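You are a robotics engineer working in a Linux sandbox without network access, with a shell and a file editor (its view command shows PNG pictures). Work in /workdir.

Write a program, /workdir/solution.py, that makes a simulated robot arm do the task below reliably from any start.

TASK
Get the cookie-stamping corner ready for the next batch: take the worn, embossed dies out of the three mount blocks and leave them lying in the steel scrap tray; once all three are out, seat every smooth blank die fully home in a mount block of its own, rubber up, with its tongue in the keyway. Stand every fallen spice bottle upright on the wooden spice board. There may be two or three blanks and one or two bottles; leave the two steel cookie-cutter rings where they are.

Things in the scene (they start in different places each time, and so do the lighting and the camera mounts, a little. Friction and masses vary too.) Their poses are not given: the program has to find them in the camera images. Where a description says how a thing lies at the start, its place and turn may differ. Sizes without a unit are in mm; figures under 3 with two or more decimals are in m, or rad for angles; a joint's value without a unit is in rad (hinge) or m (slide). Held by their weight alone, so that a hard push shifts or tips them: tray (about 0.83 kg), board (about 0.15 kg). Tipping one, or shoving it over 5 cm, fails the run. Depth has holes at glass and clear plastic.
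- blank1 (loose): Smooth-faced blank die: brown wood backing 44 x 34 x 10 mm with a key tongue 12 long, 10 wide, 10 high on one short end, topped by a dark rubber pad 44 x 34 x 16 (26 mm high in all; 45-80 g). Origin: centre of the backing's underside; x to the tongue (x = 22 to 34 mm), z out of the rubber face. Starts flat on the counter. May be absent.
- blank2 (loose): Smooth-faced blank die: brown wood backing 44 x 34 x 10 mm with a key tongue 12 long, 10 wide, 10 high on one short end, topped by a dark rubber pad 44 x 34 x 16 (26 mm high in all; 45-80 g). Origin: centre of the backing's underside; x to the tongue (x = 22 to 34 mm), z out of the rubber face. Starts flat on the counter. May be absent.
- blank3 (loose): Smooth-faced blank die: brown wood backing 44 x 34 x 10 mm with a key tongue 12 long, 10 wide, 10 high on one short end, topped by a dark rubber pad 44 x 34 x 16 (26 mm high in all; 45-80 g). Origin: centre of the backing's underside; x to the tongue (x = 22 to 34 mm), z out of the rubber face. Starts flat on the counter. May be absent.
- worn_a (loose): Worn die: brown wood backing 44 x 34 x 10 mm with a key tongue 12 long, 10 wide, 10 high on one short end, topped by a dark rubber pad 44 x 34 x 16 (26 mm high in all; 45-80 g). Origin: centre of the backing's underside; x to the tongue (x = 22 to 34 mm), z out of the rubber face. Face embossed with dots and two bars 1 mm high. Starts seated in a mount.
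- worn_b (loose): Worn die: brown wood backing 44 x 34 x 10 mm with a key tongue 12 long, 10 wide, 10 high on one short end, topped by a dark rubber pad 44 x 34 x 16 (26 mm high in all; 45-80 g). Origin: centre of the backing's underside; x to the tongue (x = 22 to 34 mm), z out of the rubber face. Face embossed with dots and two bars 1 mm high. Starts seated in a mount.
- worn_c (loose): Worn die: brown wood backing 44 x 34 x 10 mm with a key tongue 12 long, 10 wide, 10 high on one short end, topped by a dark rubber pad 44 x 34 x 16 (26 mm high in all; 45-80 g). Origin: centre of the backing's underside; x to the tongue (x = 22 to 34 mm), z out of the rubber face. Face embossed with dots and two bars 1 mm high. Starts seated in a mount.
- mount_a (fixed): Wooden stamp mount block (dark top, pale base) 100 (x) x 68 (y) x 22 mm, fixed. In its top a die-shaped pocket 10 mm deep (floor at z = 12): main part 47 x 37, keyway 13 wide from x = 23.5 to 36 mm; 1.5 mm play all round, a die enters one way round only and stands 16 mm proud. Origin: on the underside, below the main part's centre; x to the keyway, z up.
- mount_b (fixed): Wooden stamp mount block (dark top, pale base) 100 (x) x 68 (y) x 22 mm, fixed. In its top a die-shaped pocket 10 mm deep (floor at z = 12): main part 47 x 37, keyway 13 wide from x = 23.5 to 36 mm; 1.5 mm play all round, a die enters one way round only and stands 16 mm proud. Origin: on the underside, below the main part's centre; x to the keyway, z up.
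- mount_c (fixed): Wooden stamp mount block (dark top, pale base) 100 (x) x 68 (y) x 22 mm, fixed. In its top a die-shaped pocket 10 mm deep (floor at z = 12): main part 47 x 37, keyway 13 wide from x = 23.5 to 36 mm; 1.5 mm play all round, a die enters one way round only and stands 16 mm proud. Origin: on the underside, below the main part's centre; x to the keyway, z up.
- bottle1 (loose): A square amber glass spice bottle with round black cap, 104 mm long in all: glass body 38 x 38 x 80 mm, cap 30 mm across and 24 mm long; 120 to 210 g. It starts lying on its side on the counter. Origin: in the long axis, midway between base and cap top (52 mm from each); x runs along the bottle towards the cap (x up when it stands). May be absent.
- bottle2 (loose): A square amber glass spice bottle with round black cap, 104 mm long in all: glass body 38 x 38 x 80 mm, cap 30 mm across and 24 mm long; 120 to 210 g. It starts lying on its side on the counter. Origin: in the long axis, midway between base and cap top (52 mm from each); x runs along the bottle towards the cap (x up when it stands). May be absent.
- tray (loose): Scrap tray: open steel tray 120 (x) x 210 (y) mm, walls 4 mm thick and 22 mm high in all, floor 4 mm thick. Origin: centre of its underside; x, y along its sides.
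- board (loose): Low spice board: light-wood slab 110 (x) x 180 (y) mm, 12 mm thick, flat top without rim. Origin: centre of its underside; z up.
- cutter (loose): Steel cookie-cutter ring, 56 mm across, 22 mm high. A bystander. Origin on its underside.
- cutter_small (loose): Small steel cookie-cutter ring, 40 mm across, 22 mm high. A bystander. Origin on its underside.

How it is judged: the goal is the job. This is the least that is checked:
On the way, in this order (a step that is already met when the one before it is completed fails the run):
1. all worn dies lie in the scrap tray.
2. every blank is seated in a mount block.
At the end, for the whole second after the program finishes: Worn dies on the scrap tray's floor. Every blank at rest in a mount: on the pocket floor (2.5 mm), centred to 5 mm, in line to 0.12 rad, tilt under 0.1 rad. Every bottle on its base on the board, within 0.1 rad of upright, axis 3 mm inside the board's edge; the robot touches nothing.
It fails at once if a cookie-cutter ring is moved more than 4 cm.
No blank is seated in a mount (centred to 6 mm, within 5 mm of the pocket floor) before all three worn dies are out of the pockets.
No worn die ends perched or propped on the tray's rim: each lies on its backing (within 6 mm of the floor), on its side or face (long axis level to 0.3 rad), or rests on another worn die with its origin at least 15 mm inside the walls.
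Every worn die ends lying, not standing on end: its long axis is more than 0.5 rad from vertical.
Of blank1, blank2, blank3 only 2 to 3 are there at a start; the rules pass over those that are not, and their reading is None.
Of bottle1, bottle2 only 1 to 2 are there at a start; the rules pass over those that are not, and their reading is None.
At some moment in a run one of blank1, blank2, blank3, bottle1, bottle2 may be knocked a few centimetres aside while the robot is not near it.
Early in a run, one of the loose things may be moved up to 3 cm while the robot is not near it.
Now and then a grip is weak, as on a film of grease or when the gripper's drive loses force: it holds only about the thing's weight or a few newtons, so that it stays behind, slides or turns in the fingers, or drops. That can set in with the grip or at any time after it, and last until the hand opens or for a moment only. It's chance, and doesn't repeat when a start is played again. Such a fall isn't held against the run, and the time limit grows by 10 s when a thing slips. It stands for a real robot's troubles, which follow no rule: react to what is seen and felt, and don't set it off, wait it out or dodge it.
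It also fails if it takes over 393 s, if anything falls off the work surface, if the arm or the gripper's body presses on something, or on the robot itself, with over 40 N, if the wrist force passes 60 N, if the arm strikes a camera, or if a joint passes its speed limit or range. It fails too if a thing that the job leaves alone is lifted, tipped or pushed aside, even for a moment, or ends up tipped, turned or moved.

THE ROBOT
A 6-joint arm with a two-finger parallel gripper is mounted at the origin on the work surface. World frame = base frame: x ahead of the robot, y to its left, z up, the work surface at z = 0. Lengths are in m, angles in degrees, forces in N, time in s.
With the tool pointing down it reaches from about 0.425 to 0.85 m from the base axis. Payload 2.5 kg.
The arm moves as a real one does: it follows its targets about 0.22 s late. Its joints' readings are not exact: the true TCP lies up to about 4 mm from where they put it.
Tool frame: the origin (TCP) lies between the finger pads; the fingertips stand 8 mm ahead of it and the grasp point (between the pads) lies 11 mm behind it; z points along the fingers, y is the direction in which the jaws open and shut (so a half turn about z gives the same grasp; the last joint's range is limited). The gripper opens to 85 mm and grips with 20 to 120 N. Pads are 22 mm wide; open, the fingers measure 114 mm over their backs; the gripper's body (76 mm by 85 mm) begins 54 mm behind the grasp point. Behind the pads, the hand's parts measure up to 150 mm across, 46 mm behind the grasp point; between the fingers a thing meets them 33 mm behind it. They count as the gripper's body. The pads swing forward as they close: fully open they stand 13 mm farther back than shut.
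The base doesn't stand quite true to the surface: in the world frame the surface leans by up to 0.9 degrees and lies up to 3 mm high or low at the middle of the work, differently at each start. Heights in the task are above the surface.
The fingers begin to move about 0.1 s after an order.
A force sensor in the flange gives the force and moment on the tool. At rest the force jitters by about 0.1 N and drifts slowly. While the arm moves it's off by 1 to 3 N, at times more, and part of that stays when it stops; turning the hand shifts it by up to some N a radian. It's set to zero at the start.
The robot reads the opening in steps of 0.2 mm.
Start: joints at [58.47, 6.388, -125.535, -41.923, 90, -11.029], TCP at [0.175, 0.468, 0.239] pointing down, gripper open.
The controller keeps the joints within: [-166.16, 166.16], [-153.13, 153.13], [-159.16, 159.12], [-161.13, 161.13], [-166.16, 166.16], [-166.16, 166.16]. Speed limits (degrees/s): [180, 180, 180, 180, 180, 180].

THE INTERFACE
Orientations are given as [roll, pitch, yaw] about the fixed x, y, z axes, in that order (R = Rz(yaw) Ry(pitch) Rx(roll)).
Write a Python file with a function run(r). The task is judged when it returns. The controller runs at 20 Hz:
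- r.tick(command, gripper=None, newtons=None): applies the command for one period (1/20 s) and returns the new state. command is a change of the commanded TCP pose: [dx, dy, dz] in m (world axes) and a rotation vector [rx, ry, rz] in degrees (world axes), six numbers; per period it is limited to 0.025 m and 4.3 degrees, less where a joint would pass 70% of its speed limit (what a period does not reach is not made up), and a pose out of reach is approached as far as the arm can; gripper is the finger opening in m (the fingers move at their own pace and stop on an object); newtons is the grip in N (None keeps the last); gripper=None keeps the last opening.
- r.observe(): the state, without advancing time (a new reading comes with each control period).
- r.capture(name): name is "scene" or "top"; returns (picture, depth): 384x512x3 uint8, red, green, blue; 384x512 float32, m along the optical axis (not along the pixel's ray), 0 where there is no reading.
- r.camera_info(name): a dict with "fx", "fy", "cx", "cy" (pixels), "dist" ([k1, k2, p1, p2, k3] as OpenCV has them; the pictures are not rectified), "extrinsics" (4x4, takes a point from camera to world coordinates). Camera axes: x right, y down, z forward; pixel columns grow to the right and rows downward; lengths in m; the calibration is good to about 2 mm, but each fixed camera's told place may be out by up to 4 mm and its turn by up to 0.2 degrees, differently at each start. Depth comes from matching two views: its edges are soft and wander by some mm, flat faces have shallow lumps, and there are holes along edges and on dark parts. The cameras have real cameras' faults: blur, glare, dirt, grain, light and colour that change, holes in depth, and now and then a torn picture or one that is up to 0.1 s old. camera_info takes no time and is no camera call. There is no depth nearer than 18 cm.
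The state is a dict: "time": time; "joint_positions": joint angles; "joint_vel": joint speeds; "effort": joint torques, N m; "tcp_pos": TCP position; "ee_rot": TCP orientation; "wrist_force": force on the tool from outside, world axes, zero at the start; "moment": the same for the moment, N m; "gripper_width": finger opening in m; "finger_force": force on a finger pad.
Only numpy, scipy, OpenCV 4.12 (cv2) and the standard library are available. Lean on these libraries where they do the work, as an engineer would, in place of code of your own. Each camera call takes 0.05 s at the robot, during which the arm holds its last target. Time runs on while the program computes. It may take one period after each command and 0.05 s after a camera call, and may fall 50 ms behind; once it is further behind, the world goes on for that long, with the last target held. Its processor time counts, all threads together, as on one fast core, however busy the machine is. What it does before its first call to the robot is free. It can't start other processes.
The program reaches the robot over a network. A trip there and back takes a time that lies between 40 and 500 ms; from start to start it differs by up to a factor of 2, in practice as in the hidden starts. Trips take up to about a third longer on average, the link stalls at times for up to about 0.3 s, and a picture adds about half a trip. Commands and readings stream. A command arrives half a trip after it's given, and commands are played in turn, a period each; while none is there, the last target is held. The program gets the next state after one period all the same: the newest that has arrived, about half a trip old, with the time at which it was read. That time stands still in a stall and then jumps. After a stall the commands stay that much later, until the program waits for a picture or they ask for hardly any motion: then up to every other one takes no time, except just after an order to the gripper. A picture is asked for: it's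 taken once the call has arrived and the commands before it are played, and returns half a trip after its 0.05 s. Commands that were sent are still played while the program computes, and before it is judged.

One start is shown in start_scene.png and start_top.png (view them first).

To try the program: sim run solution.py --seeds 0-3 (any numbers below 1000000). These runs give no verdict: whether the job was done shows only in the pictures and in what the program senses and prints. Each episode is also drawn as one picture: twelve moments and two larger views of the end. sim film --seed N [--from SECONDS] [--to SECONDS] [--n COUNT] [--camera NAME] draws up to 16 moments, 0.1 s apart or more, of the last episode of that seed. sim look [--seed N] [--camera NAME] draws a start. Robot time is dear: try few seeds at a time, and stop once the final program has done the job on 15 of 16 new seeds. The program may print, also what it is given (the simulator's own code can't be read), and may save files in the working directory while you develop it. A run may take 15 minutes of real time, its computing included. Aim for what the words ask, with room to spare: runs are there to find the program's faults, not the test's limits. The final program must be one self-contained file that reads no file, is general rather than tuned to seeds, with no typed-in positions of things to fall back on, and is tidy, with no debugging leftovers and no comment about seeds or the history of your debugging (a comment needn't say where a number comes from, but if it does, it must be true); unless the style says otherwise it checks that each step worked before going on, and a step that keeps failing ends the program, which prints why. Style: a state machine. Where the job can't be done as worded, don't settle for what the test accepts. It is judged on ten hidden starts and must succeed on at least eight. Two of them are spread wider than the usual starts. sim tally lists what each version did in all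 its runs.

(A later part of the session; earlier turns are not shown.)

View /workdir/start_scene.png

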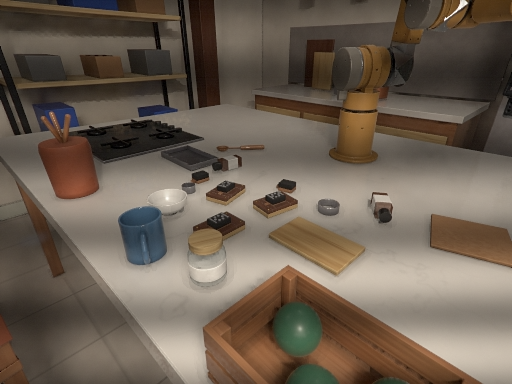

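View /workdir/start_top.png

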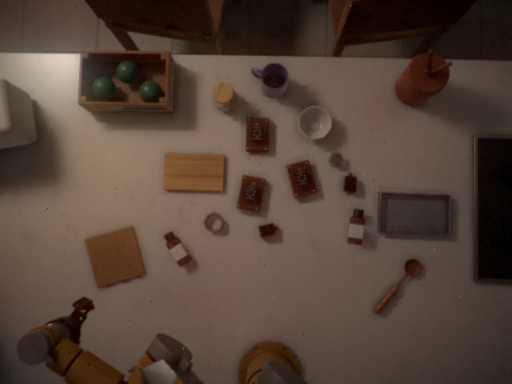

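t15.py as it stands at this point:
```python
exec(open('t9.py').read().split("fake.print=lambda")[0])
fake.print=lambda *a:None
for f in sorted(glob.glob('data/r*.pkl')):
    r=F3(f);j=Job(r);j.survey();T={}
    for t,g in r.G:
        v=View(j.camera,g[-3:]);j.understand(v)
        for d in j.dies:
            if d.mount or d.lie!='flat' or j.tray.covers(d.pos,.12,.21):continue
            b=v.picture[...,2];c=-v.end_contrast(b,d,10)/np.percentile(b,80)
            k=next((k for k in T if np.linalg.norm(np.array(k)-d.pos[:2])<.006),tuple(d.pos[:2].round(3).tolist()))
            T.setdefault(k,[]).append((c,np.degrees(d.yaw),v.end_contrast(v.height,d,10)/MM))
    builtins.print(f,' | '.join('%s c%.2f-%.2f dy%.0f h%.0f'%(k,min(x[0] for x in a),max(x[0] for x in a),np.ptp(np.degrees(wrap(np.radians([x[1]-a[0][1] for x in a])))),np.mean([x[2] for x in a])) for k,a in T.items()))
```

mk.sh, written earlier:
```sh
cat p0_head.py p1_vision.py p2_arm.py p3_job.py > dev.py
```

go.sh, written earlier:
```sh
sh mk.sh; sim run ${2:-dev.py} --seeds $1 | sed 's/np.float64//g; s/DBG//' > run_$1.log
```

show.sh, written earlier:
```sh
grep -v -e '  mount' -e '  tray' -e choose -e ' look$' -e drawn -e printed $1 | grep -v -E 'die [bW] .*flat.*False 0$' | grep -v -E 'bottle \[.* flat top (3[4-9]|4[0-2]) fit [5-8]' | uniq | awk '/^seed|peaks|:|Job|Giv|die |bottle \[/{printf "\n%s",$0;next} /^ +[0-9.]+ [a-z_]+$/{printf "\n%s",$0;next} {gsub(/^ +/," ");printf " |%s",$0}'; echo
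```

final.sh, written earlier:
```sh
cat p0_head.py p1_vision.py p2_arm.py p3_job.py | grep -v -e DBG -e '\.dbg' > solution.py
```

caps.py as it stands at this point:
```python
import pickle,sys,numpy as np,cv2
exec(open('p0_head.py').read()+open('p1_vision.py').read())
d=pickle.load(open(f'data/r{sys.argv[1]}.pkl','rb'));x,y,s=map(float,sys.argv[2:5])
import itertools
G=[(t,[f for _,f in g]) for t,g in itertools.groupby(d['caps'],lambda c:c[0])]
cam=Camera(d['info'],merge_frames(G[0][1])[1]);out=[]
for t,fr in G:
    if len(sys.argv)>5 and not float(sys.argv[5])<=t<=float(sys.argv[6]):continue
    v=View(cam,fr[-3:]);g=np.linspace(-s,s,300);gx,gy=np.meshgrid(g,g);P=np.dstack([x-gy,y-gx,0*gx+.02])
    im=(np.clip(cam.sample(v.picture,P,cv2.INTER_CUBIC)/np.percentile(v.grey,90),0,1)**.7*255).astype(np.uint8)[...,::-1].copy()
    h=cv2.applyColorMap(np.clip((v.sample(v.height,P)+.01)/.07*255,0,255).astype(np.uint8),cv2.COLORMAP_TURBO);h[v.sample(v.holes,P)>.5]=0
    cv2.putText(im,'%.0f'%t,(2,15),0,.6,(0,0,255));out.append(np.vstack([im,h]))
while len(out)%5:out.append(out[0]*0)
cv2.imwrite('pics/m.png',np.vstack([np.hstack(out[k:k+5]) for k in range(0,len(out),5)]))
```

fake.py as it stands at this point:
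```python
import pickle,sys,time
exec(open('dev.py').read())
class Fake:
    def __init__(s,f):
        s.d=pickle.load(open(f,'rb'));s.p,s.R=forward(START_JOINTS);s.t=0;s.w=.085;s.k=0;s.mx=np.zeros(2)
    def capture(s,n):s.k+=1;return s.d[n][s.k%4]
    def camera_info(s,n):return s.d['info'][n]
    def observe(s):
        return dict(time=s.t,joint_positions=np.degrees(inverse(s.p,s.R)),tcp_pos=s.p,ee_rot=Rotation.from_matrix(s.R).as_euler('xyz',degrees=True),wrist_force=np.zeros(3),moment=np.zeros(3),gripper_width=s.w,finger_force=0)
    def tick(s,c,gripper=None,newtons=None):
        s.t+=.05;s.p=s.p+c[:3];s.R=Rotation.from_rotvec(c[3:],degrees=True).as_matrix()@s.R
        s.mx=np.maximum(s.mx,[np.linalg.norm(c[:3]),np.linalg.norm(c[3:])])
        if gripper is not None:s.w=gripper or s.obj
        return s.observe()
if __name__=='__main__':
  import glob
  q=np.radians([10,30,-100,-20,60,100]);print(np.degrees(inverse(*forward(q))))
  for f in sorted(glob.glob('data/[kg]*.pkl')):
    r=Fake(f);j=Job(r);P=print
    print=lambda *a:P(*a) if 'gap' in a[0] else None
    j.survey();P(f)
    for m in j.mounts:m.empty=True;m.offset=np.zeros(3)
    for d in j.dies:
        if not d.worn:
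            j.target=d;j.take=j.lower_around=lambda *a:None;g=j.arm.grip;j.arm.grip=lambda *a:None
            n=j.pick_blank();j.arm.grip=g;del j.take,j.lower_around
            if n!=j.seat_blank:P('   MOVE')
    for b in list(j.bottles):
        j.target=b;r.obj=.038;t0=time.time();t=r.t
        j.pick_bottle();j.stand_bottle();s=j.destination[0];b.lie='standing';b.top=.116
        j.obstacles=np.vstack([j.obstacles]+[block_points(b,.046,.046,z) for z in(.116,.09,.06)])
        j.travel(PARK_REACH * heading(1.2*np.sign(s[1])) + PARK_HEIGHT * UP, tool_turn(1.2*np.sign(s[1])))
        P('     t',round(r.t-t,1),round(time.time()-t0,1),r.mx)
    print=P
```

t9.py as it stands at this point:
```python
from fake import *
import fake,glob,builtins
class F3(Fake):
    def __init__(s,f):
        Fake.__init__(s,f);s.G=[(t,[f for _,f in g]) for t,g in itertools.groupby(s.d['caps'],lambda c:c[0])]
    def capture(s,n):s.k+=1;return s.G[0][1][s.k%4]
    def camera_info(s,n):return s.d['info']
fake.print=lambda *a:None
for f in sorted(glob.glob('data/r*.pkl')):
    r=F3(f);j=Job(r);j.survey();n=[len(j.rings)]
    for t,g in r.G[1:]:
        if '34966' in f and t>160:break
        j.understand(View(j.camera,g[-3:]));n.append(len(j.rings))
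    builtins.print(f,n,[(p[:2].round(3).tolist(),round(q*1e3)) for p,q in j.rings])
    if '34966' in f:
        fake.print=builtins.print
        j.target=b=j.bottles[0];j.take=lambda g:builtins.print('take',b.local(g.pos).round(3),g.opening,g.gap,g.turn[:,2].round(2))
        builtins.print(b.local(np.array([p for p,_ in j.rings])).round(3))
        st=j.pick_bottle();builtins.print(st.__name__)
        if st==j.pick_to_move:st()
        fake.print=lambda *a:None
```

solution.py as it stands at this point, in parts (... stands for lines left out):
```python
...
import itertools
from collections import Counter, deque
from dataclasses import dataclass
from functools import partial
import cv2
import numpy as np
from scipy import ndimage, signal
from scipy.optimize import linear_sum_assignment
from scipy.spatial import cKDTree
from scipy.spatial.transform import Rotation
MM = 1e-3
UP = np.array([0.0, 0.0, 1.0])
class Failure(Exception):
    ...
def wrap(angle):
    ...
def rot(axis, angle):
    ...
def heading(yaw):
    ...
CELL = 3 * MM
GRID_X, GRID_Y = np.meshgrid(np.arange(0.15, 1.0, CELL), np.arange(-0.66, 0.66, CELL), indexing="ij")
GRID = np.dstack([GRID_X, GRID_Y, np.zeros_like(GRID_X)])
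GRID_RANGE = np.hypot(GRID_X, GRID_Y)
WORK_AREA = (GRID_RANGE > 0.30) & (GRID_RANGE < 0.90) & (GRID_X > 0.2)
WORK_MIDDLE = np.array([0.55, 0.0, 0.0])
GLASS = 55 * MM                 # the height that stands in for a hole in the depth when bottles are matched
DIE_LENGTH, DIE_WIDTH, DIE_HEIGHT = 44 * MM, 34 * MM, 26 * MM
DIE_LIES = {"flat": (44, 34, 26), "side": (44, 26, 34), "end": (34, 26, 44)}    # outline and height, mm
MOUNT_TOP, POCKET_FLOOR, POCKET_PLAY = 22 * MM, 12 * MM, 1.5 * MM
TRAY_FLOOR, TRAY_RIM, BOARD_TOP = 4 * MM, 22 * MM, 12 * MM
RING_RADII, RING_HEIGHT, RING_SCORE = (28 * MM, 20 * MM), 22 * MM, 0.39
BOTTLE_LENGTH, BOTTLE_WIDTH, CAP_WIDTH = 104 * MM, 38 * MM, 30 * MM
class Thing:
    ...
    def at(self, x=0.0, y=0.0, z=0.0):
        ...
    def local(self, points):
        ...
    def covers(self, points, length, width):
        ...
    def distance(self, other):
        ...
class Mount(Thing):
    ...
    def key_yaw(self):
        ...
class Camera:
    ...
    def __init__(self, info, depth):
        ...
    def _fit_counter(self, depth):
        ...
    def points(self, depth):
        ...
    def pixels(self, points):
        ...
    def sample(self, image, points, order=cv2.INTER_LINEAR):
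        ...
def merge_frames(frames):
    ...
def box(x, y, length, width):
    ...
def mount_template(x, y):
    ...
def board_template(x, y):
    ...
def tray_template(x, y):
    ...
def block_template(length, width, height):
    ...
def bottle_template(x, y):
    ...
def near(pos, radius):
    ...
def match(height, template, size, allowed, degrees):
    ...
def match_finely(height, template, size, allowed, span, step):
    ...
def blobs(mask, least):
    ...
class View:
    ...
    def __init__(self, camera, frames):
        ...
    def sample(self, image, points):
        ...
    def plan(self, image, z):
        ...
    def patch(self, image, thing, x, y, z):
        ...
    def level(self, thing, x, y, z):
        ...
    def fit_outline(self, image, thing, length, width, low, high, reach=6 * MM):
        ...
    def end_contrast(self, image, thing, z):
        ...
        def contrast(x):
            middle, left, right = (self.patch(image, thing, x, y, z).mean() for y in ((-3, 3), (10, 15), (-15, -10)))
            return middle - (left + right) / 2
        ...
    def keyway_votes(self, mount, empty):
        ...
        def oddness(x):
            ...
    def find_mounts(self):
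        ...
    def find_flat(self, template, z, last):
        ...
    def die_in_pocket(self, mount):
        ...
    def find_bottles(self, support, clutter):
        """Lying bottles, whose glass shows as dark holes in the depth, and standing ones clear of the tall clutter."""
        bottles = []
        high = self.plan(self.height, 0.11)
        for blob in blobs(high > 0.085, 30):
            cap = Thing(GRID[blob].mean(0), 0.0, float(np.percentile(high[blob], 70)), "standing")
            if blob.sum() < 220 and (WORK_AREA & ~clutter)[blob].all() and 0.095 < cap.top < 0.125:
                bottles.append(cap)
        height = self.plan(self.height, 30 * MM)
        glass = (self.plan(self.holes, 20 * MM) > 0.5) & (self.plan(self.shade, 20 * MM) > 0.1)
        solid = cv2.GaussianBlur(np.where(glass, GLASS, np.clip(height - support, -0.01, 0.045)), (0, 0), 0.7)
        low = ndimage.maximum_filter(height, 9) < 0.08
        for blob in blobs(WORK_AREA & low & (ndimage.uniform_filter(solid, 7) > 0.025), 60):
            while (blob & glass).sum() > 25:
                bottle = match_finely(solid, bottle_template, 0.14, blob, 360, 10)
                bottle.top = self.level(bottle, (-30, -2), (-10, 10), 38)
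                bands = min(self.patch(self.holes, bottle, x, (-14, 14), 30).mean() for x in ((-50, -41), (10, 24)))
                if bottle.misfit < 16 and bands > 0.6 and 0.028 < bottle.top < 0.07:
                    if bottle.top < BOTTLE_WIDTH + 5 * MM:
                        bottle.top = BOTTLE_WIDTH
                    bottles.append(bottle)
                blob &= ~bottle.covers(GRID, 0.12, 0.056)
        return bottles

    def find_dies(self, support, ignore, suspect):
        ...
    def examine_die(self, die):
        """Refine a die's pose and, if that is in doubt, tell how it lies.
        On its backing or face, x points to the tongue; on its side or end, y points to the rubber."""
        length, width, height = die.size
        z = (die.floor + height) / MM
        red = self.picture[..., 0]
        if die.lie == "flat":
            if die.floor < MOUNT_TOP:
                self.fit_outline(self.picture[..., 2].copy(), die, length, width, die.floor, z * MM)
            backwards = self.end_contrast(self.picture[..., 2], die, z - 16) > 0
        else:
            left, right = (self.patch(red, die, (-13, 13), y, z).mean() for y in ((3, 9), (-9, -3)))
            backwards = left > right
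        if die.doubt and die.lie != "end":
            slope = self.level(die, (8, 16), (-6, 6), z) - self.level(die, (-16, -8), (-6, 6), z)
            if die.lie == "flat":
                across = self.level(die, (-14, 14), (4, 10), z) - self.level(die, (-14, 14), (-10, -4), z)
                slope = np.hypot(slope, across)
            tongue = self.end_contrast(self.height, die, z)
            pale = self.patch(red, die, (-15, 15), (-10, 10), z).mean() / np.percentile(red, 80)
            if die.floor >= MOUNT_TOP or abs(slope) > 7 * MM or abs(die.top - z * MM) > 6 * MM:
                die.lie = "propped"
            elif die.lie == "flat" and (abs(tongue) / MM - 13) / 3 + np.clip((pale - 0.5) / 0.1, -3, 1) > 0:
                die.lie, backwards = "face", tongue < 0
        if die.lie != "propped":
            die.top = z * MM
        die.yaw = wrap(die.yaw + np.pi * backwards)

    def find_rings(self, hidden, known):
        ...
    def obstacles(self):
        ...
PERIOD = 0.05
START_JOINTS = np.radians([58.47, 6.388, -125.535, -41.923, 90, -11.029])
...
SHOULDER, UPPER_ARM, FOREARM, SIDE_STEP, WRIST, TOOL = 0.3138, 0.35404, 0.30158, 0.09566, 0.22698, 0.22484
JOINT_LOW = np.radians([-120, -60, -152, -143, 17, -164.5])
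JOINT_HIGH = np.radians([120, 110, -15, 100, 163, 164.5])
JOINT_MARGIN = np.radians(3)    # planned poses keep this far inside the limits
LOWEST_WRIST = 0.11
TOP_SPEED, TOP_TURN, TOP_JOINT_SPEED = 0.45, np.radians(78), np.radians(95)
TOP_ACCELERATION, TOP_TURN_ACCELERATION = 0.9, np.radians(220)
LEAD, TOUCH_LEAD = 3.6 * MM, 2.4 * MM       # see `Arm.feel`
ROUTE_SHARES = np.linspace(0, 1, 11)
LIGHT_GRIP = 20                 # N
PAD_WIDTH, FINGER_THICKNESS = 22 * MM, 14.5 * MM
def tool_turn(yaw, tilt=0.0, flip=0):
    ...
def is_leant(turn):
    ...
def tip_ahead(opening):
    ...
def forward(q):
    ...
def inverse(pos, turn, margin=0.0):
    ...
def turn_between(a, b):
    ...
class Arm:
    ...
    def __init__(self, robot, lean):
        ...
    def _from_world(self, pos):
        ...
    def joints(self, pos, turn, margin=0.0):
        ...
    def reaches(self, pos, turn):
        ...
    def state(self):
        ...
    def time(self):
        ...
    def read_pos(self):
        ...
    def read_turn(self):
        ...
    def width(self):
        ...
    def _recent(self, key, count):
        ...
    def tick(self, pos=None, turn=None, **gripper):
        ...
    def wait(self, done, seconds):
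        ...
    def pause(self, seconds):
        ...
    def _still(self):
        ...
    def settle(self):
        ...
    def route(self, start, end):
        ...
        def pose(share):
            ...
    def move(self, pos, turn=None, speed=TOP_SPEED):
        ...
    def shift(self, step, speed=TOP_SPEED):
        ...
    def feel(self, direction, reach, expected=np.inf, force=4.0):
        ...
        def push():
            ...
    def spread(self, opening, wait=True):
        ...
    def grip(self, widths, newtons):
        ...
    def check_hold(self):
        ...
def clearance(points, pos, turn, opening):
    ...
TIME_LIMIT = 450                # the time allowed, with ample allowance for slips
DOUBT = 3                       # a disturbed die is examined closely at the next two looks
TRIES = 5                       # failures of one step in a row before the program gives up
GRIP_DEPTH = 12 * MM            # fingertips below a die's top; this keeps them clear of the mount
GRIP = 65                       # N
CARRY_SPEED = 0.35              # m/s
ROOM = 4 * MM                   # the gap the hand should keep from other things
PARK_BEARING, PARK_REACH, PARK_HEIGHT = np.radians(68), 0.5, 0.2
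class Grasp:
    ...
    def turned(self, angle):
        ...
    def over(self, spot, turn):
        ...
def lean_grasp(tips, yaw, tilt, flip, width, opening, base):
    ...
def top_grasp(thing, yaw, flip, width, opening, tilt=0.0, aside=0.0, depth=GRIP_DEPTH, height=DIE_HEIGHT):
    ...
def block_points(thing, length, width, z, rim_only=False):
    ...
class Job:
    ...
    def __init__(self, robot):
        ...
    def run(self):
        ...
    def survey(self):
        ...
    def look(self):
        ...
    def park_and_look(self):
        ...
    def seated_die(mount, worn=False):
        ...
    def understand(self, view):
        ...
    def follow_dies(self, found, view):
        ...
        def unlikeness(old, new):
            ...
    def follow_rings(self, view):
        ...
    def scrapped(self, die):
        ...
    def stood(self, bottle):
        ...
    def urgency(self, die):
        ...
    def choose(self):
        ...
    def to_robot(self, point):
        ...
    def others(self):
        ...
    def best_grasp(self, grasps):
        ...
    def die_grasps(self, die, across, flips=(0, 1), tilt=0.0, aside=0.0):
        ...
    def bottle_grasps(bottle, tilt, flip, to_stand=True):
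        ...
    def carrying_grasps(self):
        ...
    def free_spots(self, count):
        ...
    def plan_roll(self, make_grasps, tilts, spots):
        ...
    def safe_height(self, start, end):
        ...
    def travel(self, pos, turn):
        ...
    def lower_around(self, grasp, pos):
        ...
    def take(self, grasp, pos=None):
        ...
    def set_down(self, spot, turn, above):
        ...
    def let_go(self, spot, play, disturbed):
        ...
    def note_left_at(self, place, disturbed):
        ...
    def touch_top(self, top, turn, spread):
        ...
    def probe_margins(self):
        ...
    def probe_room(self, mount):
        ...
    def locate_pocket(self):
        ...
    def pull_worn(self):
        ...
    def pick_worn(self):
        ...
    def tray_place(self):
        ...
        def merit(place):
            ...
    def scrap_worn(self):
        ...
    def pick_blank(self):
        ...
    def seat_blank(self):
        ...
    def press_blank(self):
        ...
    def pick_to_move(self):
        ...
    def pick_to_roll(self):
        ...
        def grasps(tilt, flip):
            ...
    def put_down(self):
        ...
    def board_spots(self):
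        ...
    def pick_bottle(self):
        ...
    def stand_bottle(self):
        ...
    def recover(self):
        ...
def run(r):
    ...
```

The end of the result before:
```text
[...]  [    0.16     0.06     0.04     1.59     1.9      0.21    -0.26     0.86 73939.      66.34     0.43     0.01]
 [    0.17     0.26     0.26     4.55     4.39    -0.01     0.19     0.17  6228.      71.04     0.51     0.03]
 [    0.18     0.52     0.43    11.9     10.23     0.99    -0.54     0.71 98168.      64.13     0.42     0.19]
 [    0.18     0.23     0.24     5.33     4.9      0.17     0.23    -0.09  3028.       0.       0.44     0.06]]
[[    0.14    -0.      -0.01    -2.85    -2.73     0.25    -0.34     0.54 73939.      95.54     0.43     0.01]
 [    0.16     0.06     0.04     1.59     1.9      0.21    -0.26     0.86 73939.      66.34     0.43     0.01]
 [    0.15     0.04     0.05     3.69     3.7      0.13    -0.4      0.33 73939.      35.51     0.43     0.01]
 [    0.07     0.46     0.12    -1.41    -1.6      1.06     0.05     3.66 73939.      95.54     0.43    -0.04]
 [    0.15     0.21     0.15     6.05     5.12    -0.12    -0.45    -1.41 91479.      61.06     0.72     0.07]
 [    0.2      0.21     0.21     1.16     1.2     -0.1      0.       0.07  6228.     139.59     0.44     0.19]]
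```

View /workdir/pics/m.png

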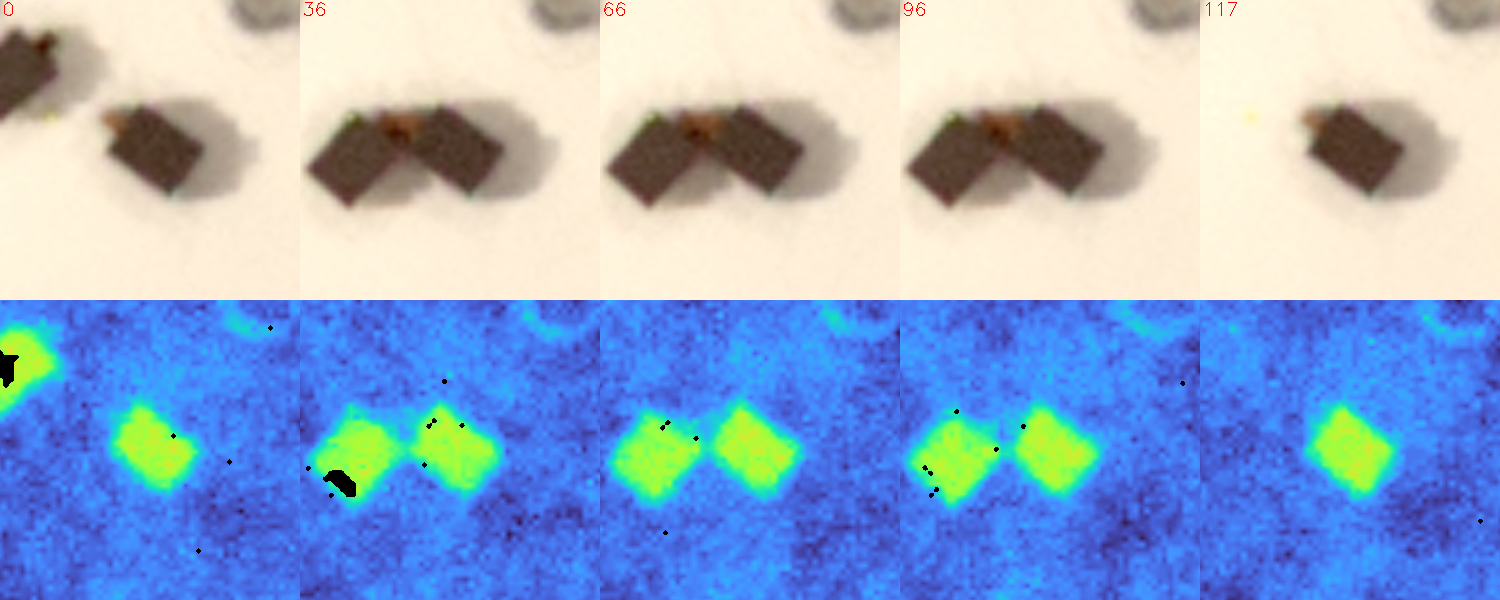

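```bash
cd /workdir && python3 - <<'E'
s=open('p1_vision.py').read()
old=s[s.index("            if die.floor < MOUNT_TOP:\n                self.fit_outline"):s.index("        else:\n            left, right")]
new='''            blue = self.picture[..., 2]
            light = np.log(blue / np.percentile(blue, 80) + 0.2).astype(np.float32)     # keeps its contrast in shadow
            if die.floor < MOUNT_TOP:
                self.fit_outline(light, die, length, width, die.floor, z * MM)
            backwards = self.end_contrast(light - self.height / (40 * MM), die, z - 16) > 0
'''
s=s.replace(old,new);open('p1_vision.py','w').write(s)
E
sh mk.sh; python3 t15.py | grep -o 'dy[0-9]*' | sort | uniq -c; sh final.sh; python3 -c "import solution"; awk 'length>120' solution.py; grep -i -e dbg -e seed solution.py; md5sum solution.py; python3 t15.py | grep -c 'c-'; sim run solution.py --seeds 400-407 | tee f4.log | grep -v -e drawn -e printed
```

```text
     38 dy0
     25 dy1
      1 dy178
      1 dy180
      3 dy2
      2 dy3
      1 dy8
ff3fc457c712c2c725a0a23ea5f88f77  solution.py
1
seed 400: ran (271.41 s, 13.39 s of it while the program computed)
  peaks (forces smoothed over 0.04 s; joint_speed as a share of its limit): {'wrist_N': 28.74, 'joint_speed': 0.53}
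    stand_bottle: the thing slipped out of the fingers
    Job done after 268 s.
seed 401: ran (224.93 s, 10.61 s of it while the program computed)
  peaks (forces smoothed over 0.04 s; joint_speed as a share of its limit): {'wrist_N': 24.39, 'joint_speed': 0.52}
    scrap_worn: the thing slipped out of the fingers
    Job done after 221 s.
seed 402: ran (263.28 s, 10.72 s of it while the program computed)
  peaks (forces smoothed over 0.04 s; joint_speed as a share of its limit): {'wrist_N': 29.92, 'joint_speed': 0.52}
    Job done after 259 s.
seed 403: ran (234.42 s, 11.62 s of it while the program computed)
  peaks (forces smoothed over 0.04 s; joint_speed as a share of its limit): {'wrist_N': 26.19, 'joint_speed': 0.52}
    Job done after 231 s.
seed 404: ran (185.43 s, 11.43 s of it while the program computed)
  peaks (forces smoothed over 0.04 s; joint_speed as a share of its limit): {'wrist_N': 27.61, 'joint_speed': 0.44}
    choose: a bottle is not in view
    choose: a bottle is not in view
    choose: a bottle is not in view
    choose: a bottle is not in view
    choose: a bottle is not in view
    Giving up: the step 'choose' keeps failing (a bottle is not in view).
seed 405: ran (273.95 s, 14.17 s of it while the program computed)
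  peaks (forces smoothed over 0.04 s; joint_speed as a share of its limit): {'wrist_N': 28.13, 'joint_speed': 0.52}
    Job done after 270 s.
seed 406: ran (190.55 s, 9.04 s of it while the program computed)
  peaks (forces smoothed over 0.04 s; joint_speed as a share of its limit): {'wrist_N': 27.0, 'joint_speed': 0.42}
    Job done after 187 s.
seed 407: ran (242.04 s, 10.93 s of it while the program computed)
  peaks (forces smoothed over 0.04 s; joint_speed as a share of its limit): {'wrist_N': 29.07, 'joint_speed': 0.51}
    Job done after 238 s.
8 run
```

```bash
cd /workdir && cp $(grep 'seed 404 drawn' f4.log | awk '{print $NF}') pics/m2.png;  sh go.sh 404 >/dev/null 2>&1; sh show.sh run_404.log; grep -e 'bottle \[' -e ' look' run_404.log
```

View /workdir/pics/m2.png

```text

seed 404: ran (178.02 s, 8.83 s of it while the program computed)
  peaks (forces smoothed over 0.04 s; joint_speed as a share of its limit): {'wrist_N': 27.84, 'joint_speed': 0.44}
     1.4 locate_pocket | room 25 1 | offset [ 0.4 -0.8 -2. ]
     21.9 pull_worn
     24.4 scrap_worn | early 0.5 False
     35.4 locate_pocket | room 19 1 | offset [ 2.4 -1.3 -2.1]
     51.6 pull_worn
     53.6 scrap_worn | early 0.6 False
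       die b [0.566 0.022 0.   ] -52 flat top 26 fit 4.4 emb 0.003 True [ 0.0018 -0.0067  0.3023]
     65.2 locate_pocket | room 8 -1 | offset [ 0.8 -1.4 -2.5]
     81.1 pull_worn
     83.1 scrap_worn | early 0.6 False
       die b [0.566 0.022 0.   ] -52 flat top 26 fit 4.2 emb 0.003 True [ 0.0036 -0.008   0.3019]
     94.9 pick_blank | gaps [((39.0), 50), ((41.9), 60)] | squeeze 43.4 | width 32.0 force 64
     110.8 seat_blank | seat 0 0 early 0.3 False
     121.8 pick_blank | gaps [((53.5), 50), ((41.0), 60)] | squeeze 43.4 | width 32.0 force 64
     137.9 seat_blank | seat 0 0 early 0.0 False
     148.2 pick_bottle | roll gap 17 [  26.   40. -109.  -27.  102.   18.] [ 43.  65. -97. -75.  35.  87.] | width 37.1 force 67
     160.7 stand_bottle | early 4.0 False
       bottle [0.533 0.375 0.   ] 0 standing top 114 fit 0.0
    Job done after 175 s.
    peaks [(47, 29)] | id 39291 maxF at 47.6083 |1 run
       bottle [0.351 0.33  0.   ] 4 flat top 38 fit 7.0
     33.1 look
       bottle [0.351 0.33  0.   ] 4 flat top 38 fit 7.0
     62.8 look
       bottle [0.354 0.33  0.   ] 4 flat top 38 fit 8.3
     92.6 look
       bottle [0.351 0.33  0.   ] 4 flat top 38 fit 7.2
     118.8 look
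       bottle [0.351 0.33  0.   ] 4 flat top 38 fit 7.8
     145.9 look
       bottle [0.354 0.33  0.   ] 4 flat top 38 fit 7.6
     171.3 look
       bottle [0.533 0.375 0.   ] 0 standing top 114 fit 0.0
```

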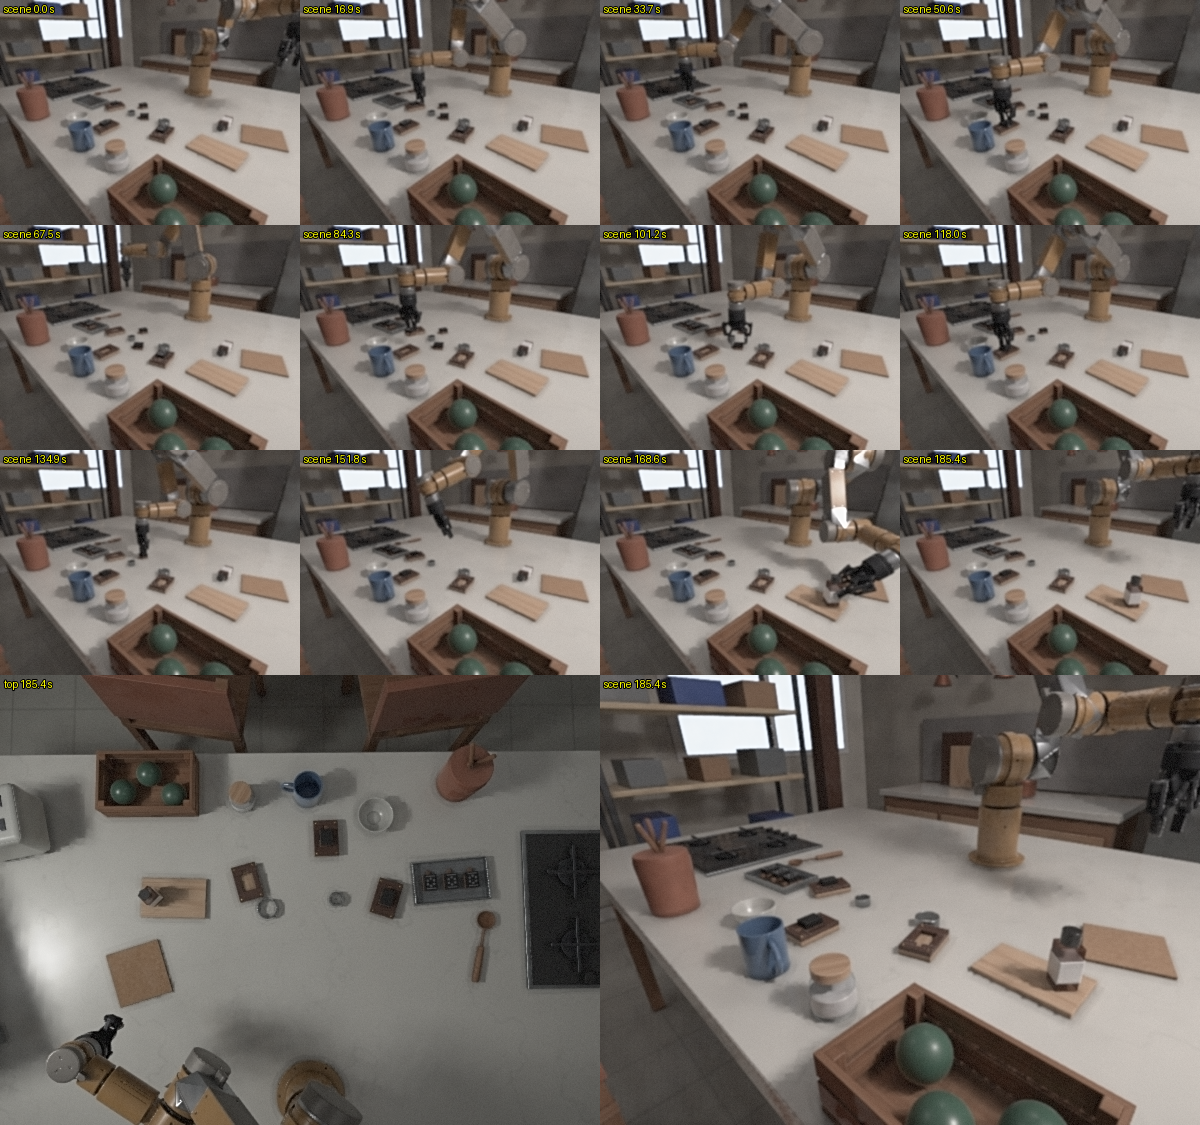

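```bash
cd /workdir && cat > t17.py <<'E'
src=open('dev.py').read()
src=src.replace("                if bottle.misfit < 16 and","                LY.append((round(float(bottle.misfit),1),round(float(bands),2),round(bottle.top/MM),bottle.pos[:2].round(2).tolist()))\n                if bottle.misfit < 16 and")
src=src.replace("            if blob.sum() < 220 and","            ST.append((round(cap.top/MM),int(blob.sum()),bool((WORK_AREA & ~clutter)[blob].all()),cap.pos[:2].round(2).tolist()))\n            if blob.sum() < 220 and")
exec(open('fake.py').read().replace("exec(open('dev.py').read())","exec(src)").split("if __name__")[0])
exec(open('t9.py').read().split("fake.print=lambda")[0].replace("from fake import *","").replace("import fake,","import "))
import builtins;P=builtins.print;print=lambda *a:None
LY=[];ST=[]
for f in sorted(glob.glob('data/r*.pkl')):
    r=F3(f);j=Job(r);j.survey()
    for t,g in r.G[1:]:j.understand(View(j.camera,g[-3:]))
for l in sorted(LY):
    if 9<l[0]<19:P(l)
P(len(LY));a=np.array([l[:3] for l in LY if l[0]<9.9]);P(a.min(0),a.max(0))
P([s for s in sorted(ST) if s[2]])
E
python3 t17.py | head -90
```

```text
(9.2, 0.99, 38, [0.38, 0.32])
(9.3, 1.0, 36, [0.38, 0.3])
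(9.8, 0.97, 38, [0.38, 0.32])
(10.9, 0.98, 37, [0.38, 0.32])
(15.0, 0.13, 50, [0.9, 0.05])
(15.8, 0.31, 60, [0.87, 0.1])
(15.9, 0.35, 18, [0.83, 0.07])
(16.0, 0.08, 49, [0.89, 0.05])
(16.1, 0.19, 25, [0.82, 0.02])
(16.2, 0.09, 38, [0.89, 0.04])
(16.3, 0.14, 48, [0.9, 0.05])
(16.3, 0.21, 49, [0.9, 0.05])
(16.4, 0.05, 50, [0.81, 0.05])
(16.4, 0.09, 60, [0.82, 0.05])
(16.5, 0.2, 57, [0.82, 0.06])
(16.6, 0.01, 51, [0.82, 0.06])
(16.6, 0.01, 70, [0.8, 0.38])
(16.6, 0.04, 50, [0.89, 0.05])
(16.6, 0.07, 57, [0.82, 0.05])
(16.6, 0.15, 47, [0.89, 0.05])
(16.6, 0.18, 34, [0.83, 0.07])
(16.6, 0.27, 56, [0.87, 0.1])
(16.7, 0.07, 15, [0.8, 0.11])
(16.7, 0.08, 49, [0.9, 0.05])
(16.7, 0.19, 58, [0.82, 0.06])
(16.8, 0.03, 53, [0.82, 0.06])
(16.8, 0.07, 47, [0.87, 0.08])
(16.8, 0.07, 58, [0.9, 0.05])
(16.8, 0.2, 45, [0.82, 0.08])
(16.9, 0.1, 33, [0.83, 0.07])
(16.9, 0.13, 56, [0.82, 0.06])
(16.9, 0.16, 29, [0.83, 0.07])
(16.9, 0.17, 59, [0.88, 0.09])
(17.0, 0.05, 24, [0.83, 0.07])
(17.0, 0.05, 54, [0.9, 0.05])
(17.0, 0.12, 46, [0.87, 0.01])
(17.0, 0.13, 27, [0.83, 0.07])
(17.0, 0.18, 51, [0.9, 0.05])
(17.0, 0.2, 59, [0.87, 0.1])
(17.1, 0.0, 54, [0.82, 0.06])
(17.1, 0.02, 62, [0.82, 0.07])
(17.1, 0.04, 57, [0.87, 0.1])
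(17.1, 0.06, 50, [0.9, 0.06])
(17.1, 0.13, 15, [0.38, -0.64])
(17.1, 0.15, 42, [0.86, 0.03])
(17.1, 0.17, 50, [0.87, 0.08])
(17.1, 0.18, 25, [0.82, 0.02])
(17.1, 0.18, 61, [0.87, 0.1])
(17.1, 0.2, 54, [0.9, 0.05])
(17.2, 0.04, 29, [0.83, 0.07])
(17.2, 0.14, 12, [0.83, 0.04])
(17.2, 0.24, 52, [0.85, 0.07])
(17.3, 0.0, 52, [0.82, 0.06])
(17.3, 0.0, 71, [0.82, 0.38])
(17.3, 0.03, 47, [0.87, 0.02])
(17.3, 0.1, 13, [0.82, 0.02])
(17.3, 0.12, 53, [0.87, 0.1])
(17.3, 0.18, 49, [0.86, 0.08])
(17.3, 0.19, 39, [0.82, 0.08])
(17.4, 0.13, 44, [0.87, 0.01])
(17.4, 0.14, 47, [0.85, 0.07])
(17.4, 0.16, 10, [0.78, 0.03])
(17.4, 0.18, 37, [0.84, 0.1])
(17.5, 0.04, 20, [0.86, 0.04])
(17.5, 0.06, 54, [0.88, 0.09])
(17.5, 0.08, 13, [0.78, 0.09])
(17.5, 0.11, 41, [0.86, 0.03])
(17.5, 0.16, 50, [0.88, 0.07])
(17.5, 0.17, 42, [0.88, -0.01])
(17.5, 0.19, 31, [0.81, 0.02])
(17.5, 0.22, 45, [0.86, 0.06])
(17.6, 0.03, 50, [0.84, 0.11])
(17.6, 0.04, 17, [0.86, 0.04])
(17.6, 0.08, 51, [0.84, 0.11])
(17.6, 0.08, 57, [0.88, 0.1])
(17.6, 0.16, 48, [0.86, 0.03])
(17.6, 0.17, 11, [0.8, 0.1])
(17.6, 0.18, 8, [0.83, -0.01])
(17.7, 0.0, 69, [0.83, 0.37])
(17.7, 0.06, 51, [0.9, 0.05])
(17.7, 0.07, 39, [0.83, 0.07])
(17.7, 0.08, 34, [0.83, 0.07])
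(17.7, 0.11, 50, [0.87, 0.02])
(17.7, 0.15, 42, [0.82, 0.08])
(17.7, 0.17, 50, [0.81, 0.08])
(17.7, 0.17, 52, [0.84, 0.11])
(17.7, 0.19, 23, [0.81, 0.0])
(17.7, 0.2, 43, [0.87, 0.01])
(17.7, 0.22, 20, [0.8, 0.03])
(17.7, 0.25, 15, [0.82, 0.03])
Exception ignored on flushing sys.stdout:
BrokenPipeError: [Errno 32] Broken pipe
```

```bash
cd /workdir && python3 t17.py > /tmp/o; tail -3 /tmp/o | cut -c1-2500; awk -F'[(,]' '$3>0.4 && $2>11' /tmp/o | head; python3 caps.py 39291 0.83 0.05 0.13
```

View /workdir/pics/m.png

```text
695
[ 5.1   0.97 33.  ] [ 9.8  1.  40. ]
[(111, 108, True, [0.47, -0.44]), (112, 107, True, [0.54, 0.19]), (112, 110, True, [0.53, 0.28]), (112, 111, True, [0.52, 0.36]), (112, 121, True, [0.67, -0.3]), (112, 125, True, [0.67, -0.3]), (113, 106, True, [0.47, -0.44]), (113, 108, True, [0.6, 0.32]), (113, 108, True, [0.6, 0.32]), (113, 109, True, [0.53, 0.28]), (113, 110, True, [0.59, -0.27]), (113, 114, True, [0.47, -0.41]), (113, 114, True, [0.59, -0.27]), (113, 115, True, [0.54, 0.45]), (113, 115, True, [0.55, -0.39]), (113, 119, True, [0.53, 0.26]), (113, 123, True, [0.48, -0.35]), (113, 128, True, [0.6, 0.39]), (114, 113, True, [0.47, -0.41]), (114, 113, True, [0.61, 0.3]), (114, 114, True, [0.53, 0.38]), (114, 117, True, [0.61, 0.23]), (114, 118, True, [0.52, 0.4]), (114, 122, True, [0.57, -0.38]), (114, 129, True, [0.58, 0.39]), (115, 104, True, [0.67, -0.21]), (115, 110, True, [0.51, -0.31]), (115, 115, True, [0.47, -0.32]), (115, 120, True, [0.51, 0.36]), (115, 121, True, [0.51, 0.36]), (115, 127, True, [0.54, 0.46]), (116, 106, True, [0.6, -0.17]), (116, 118, True, [0.55, 0.4])]
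(18.4, 0.46, 13, [0.49, -0.65])
(18.4, 0.5, 13, [0.6, -0.63])
(18.4, 0.57, 12, [0.53, -0.62])
(18.8, 0.45, 12, [0.6, -0.65])
[(111, 108, True, [0.47, -0.44]), (112, 107, True, [0.54, 0.19]), (112, 110, True, [0.53, 0.28]), (112, 111, True, [0.52, 0.36]), (112, 121, True, [0.67, -0.3]), (112, 125, True, [0.67, -0.3]), (113, 106, True, [0.47, -0.44]), (113, 108, True, [0.6, 0.32]), (113, 108, True, [0.6, 0.32]), (113, 109, True, [0.53, 0.28]), (113, 110, True, [0.59, -0.27]), (113, 114, True, [0.47, -0.41]), (113, 114, True, [0.59, -0.27]), (113, 115, True, [0.54, 0.45]), (113, 115, True, [0.55, -0.39]), (113, 119, True, [0.53, 0.26]), (113, 123, True, [0.48, -0.35]), (113, 128, True, [0.6, 0.39]), (114, 113, True, [0.47, -0.41]), (114, 113, True, [0.61, 0.3]), (114, 114, True, [0.53, 0.38]), (114, 117, True, [0.61, 0.23]), (114, 118, True, [0.52, 0.4]), (114, 122, True, [0.57, -0.38]), (114, 129, True, [0.58, 0.39]), (115, 104, True, [0.67, -0.21]), (115, 110, True, [0.51, -0.31]), (115, 115, True, [0.47, -0.32]), (115, 120, True, [0.51, 0.36]), (115, 121, True, [0.51, 0.36]), (115, 127, True, [0.54, 0.46]), (116, 106, True, [0.6, -0.17]), (116, 118, True, [0.55, 0.4])]
```

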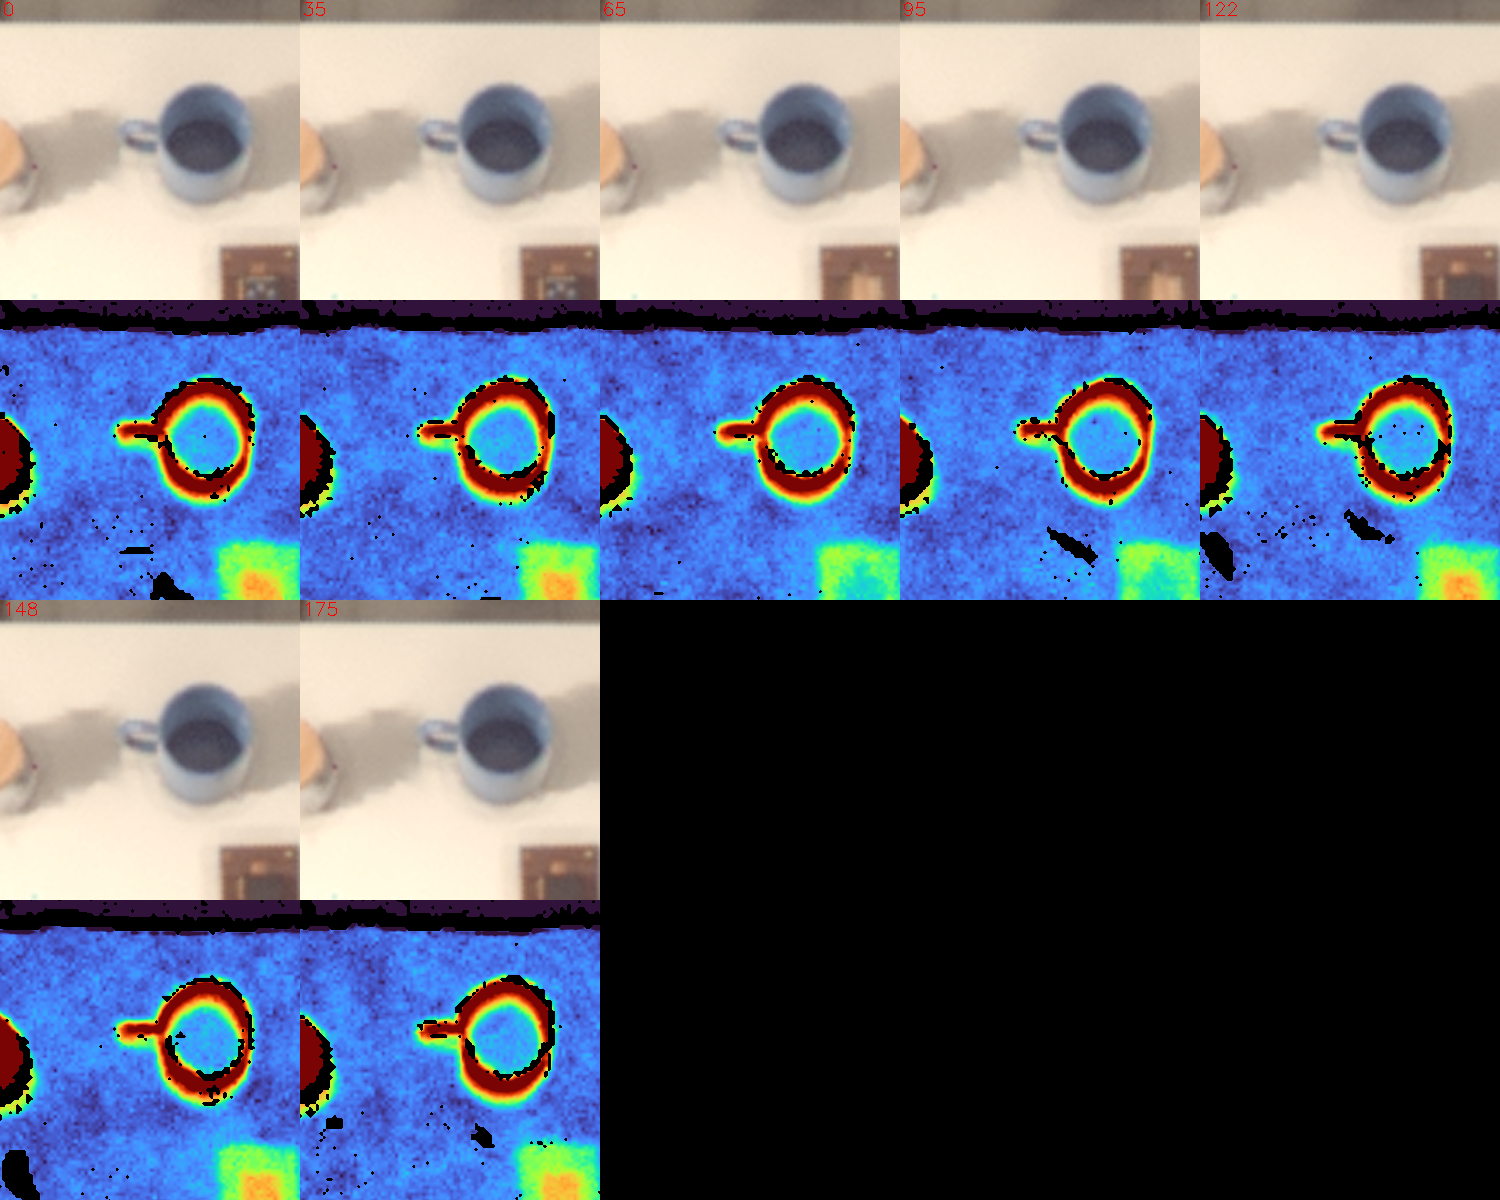

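```bash
cd /workdir && grep tray run_404.log; python3 - <<'E'
import cv2,glob,os,numpy as np
F=sorted(glob.glob('pics/film_*_404.png'),key=os.path.getmtime);print(F)
cv2.imwrite('pics/m2.png',np.hstack([cv2.resize(cv2.imread(f)[850:1080,40:240],None,fx=3,fy=3,interpolation=cv2.INTER_CUBIC) for f in F]))
E
python3 caps.py 39291 0.36 0.42 0.2
```

View /workdir/pics/m2.png

View /workdir/pics/m.png

```text
       tray [ 0.573 -0.39   0.   ] 3.0 board [0.534 0.378 0.   ] 2.5
       tray [ 0.573 -0.39   0.   ] 3.5 board [0.534 0.378 0.   ] 2.9
       tray [ 0.573 -0.387  0.   ] 4.2 board [0.534 0.378 0.   ] 2.8
       tray [ 0.573 -0.39   0.   ] 4.3 board [0.534 0.378 0.   ] 2.8
       tray [ 0.573 -0.39   0.   ] 4.3 board [0.534 0.378 0.   ] 3.1
       tray [ 0.573 -0.39   0.   ] 4.3 board [0.534 0.378 0.   ] 3.2
       tray [ 0.573 -0.39   0.   ] 4.4 board [0.534 0.378 0.   ] 3.1
['pics/film_72_404.png', 'pics/film_73_404.png']
```

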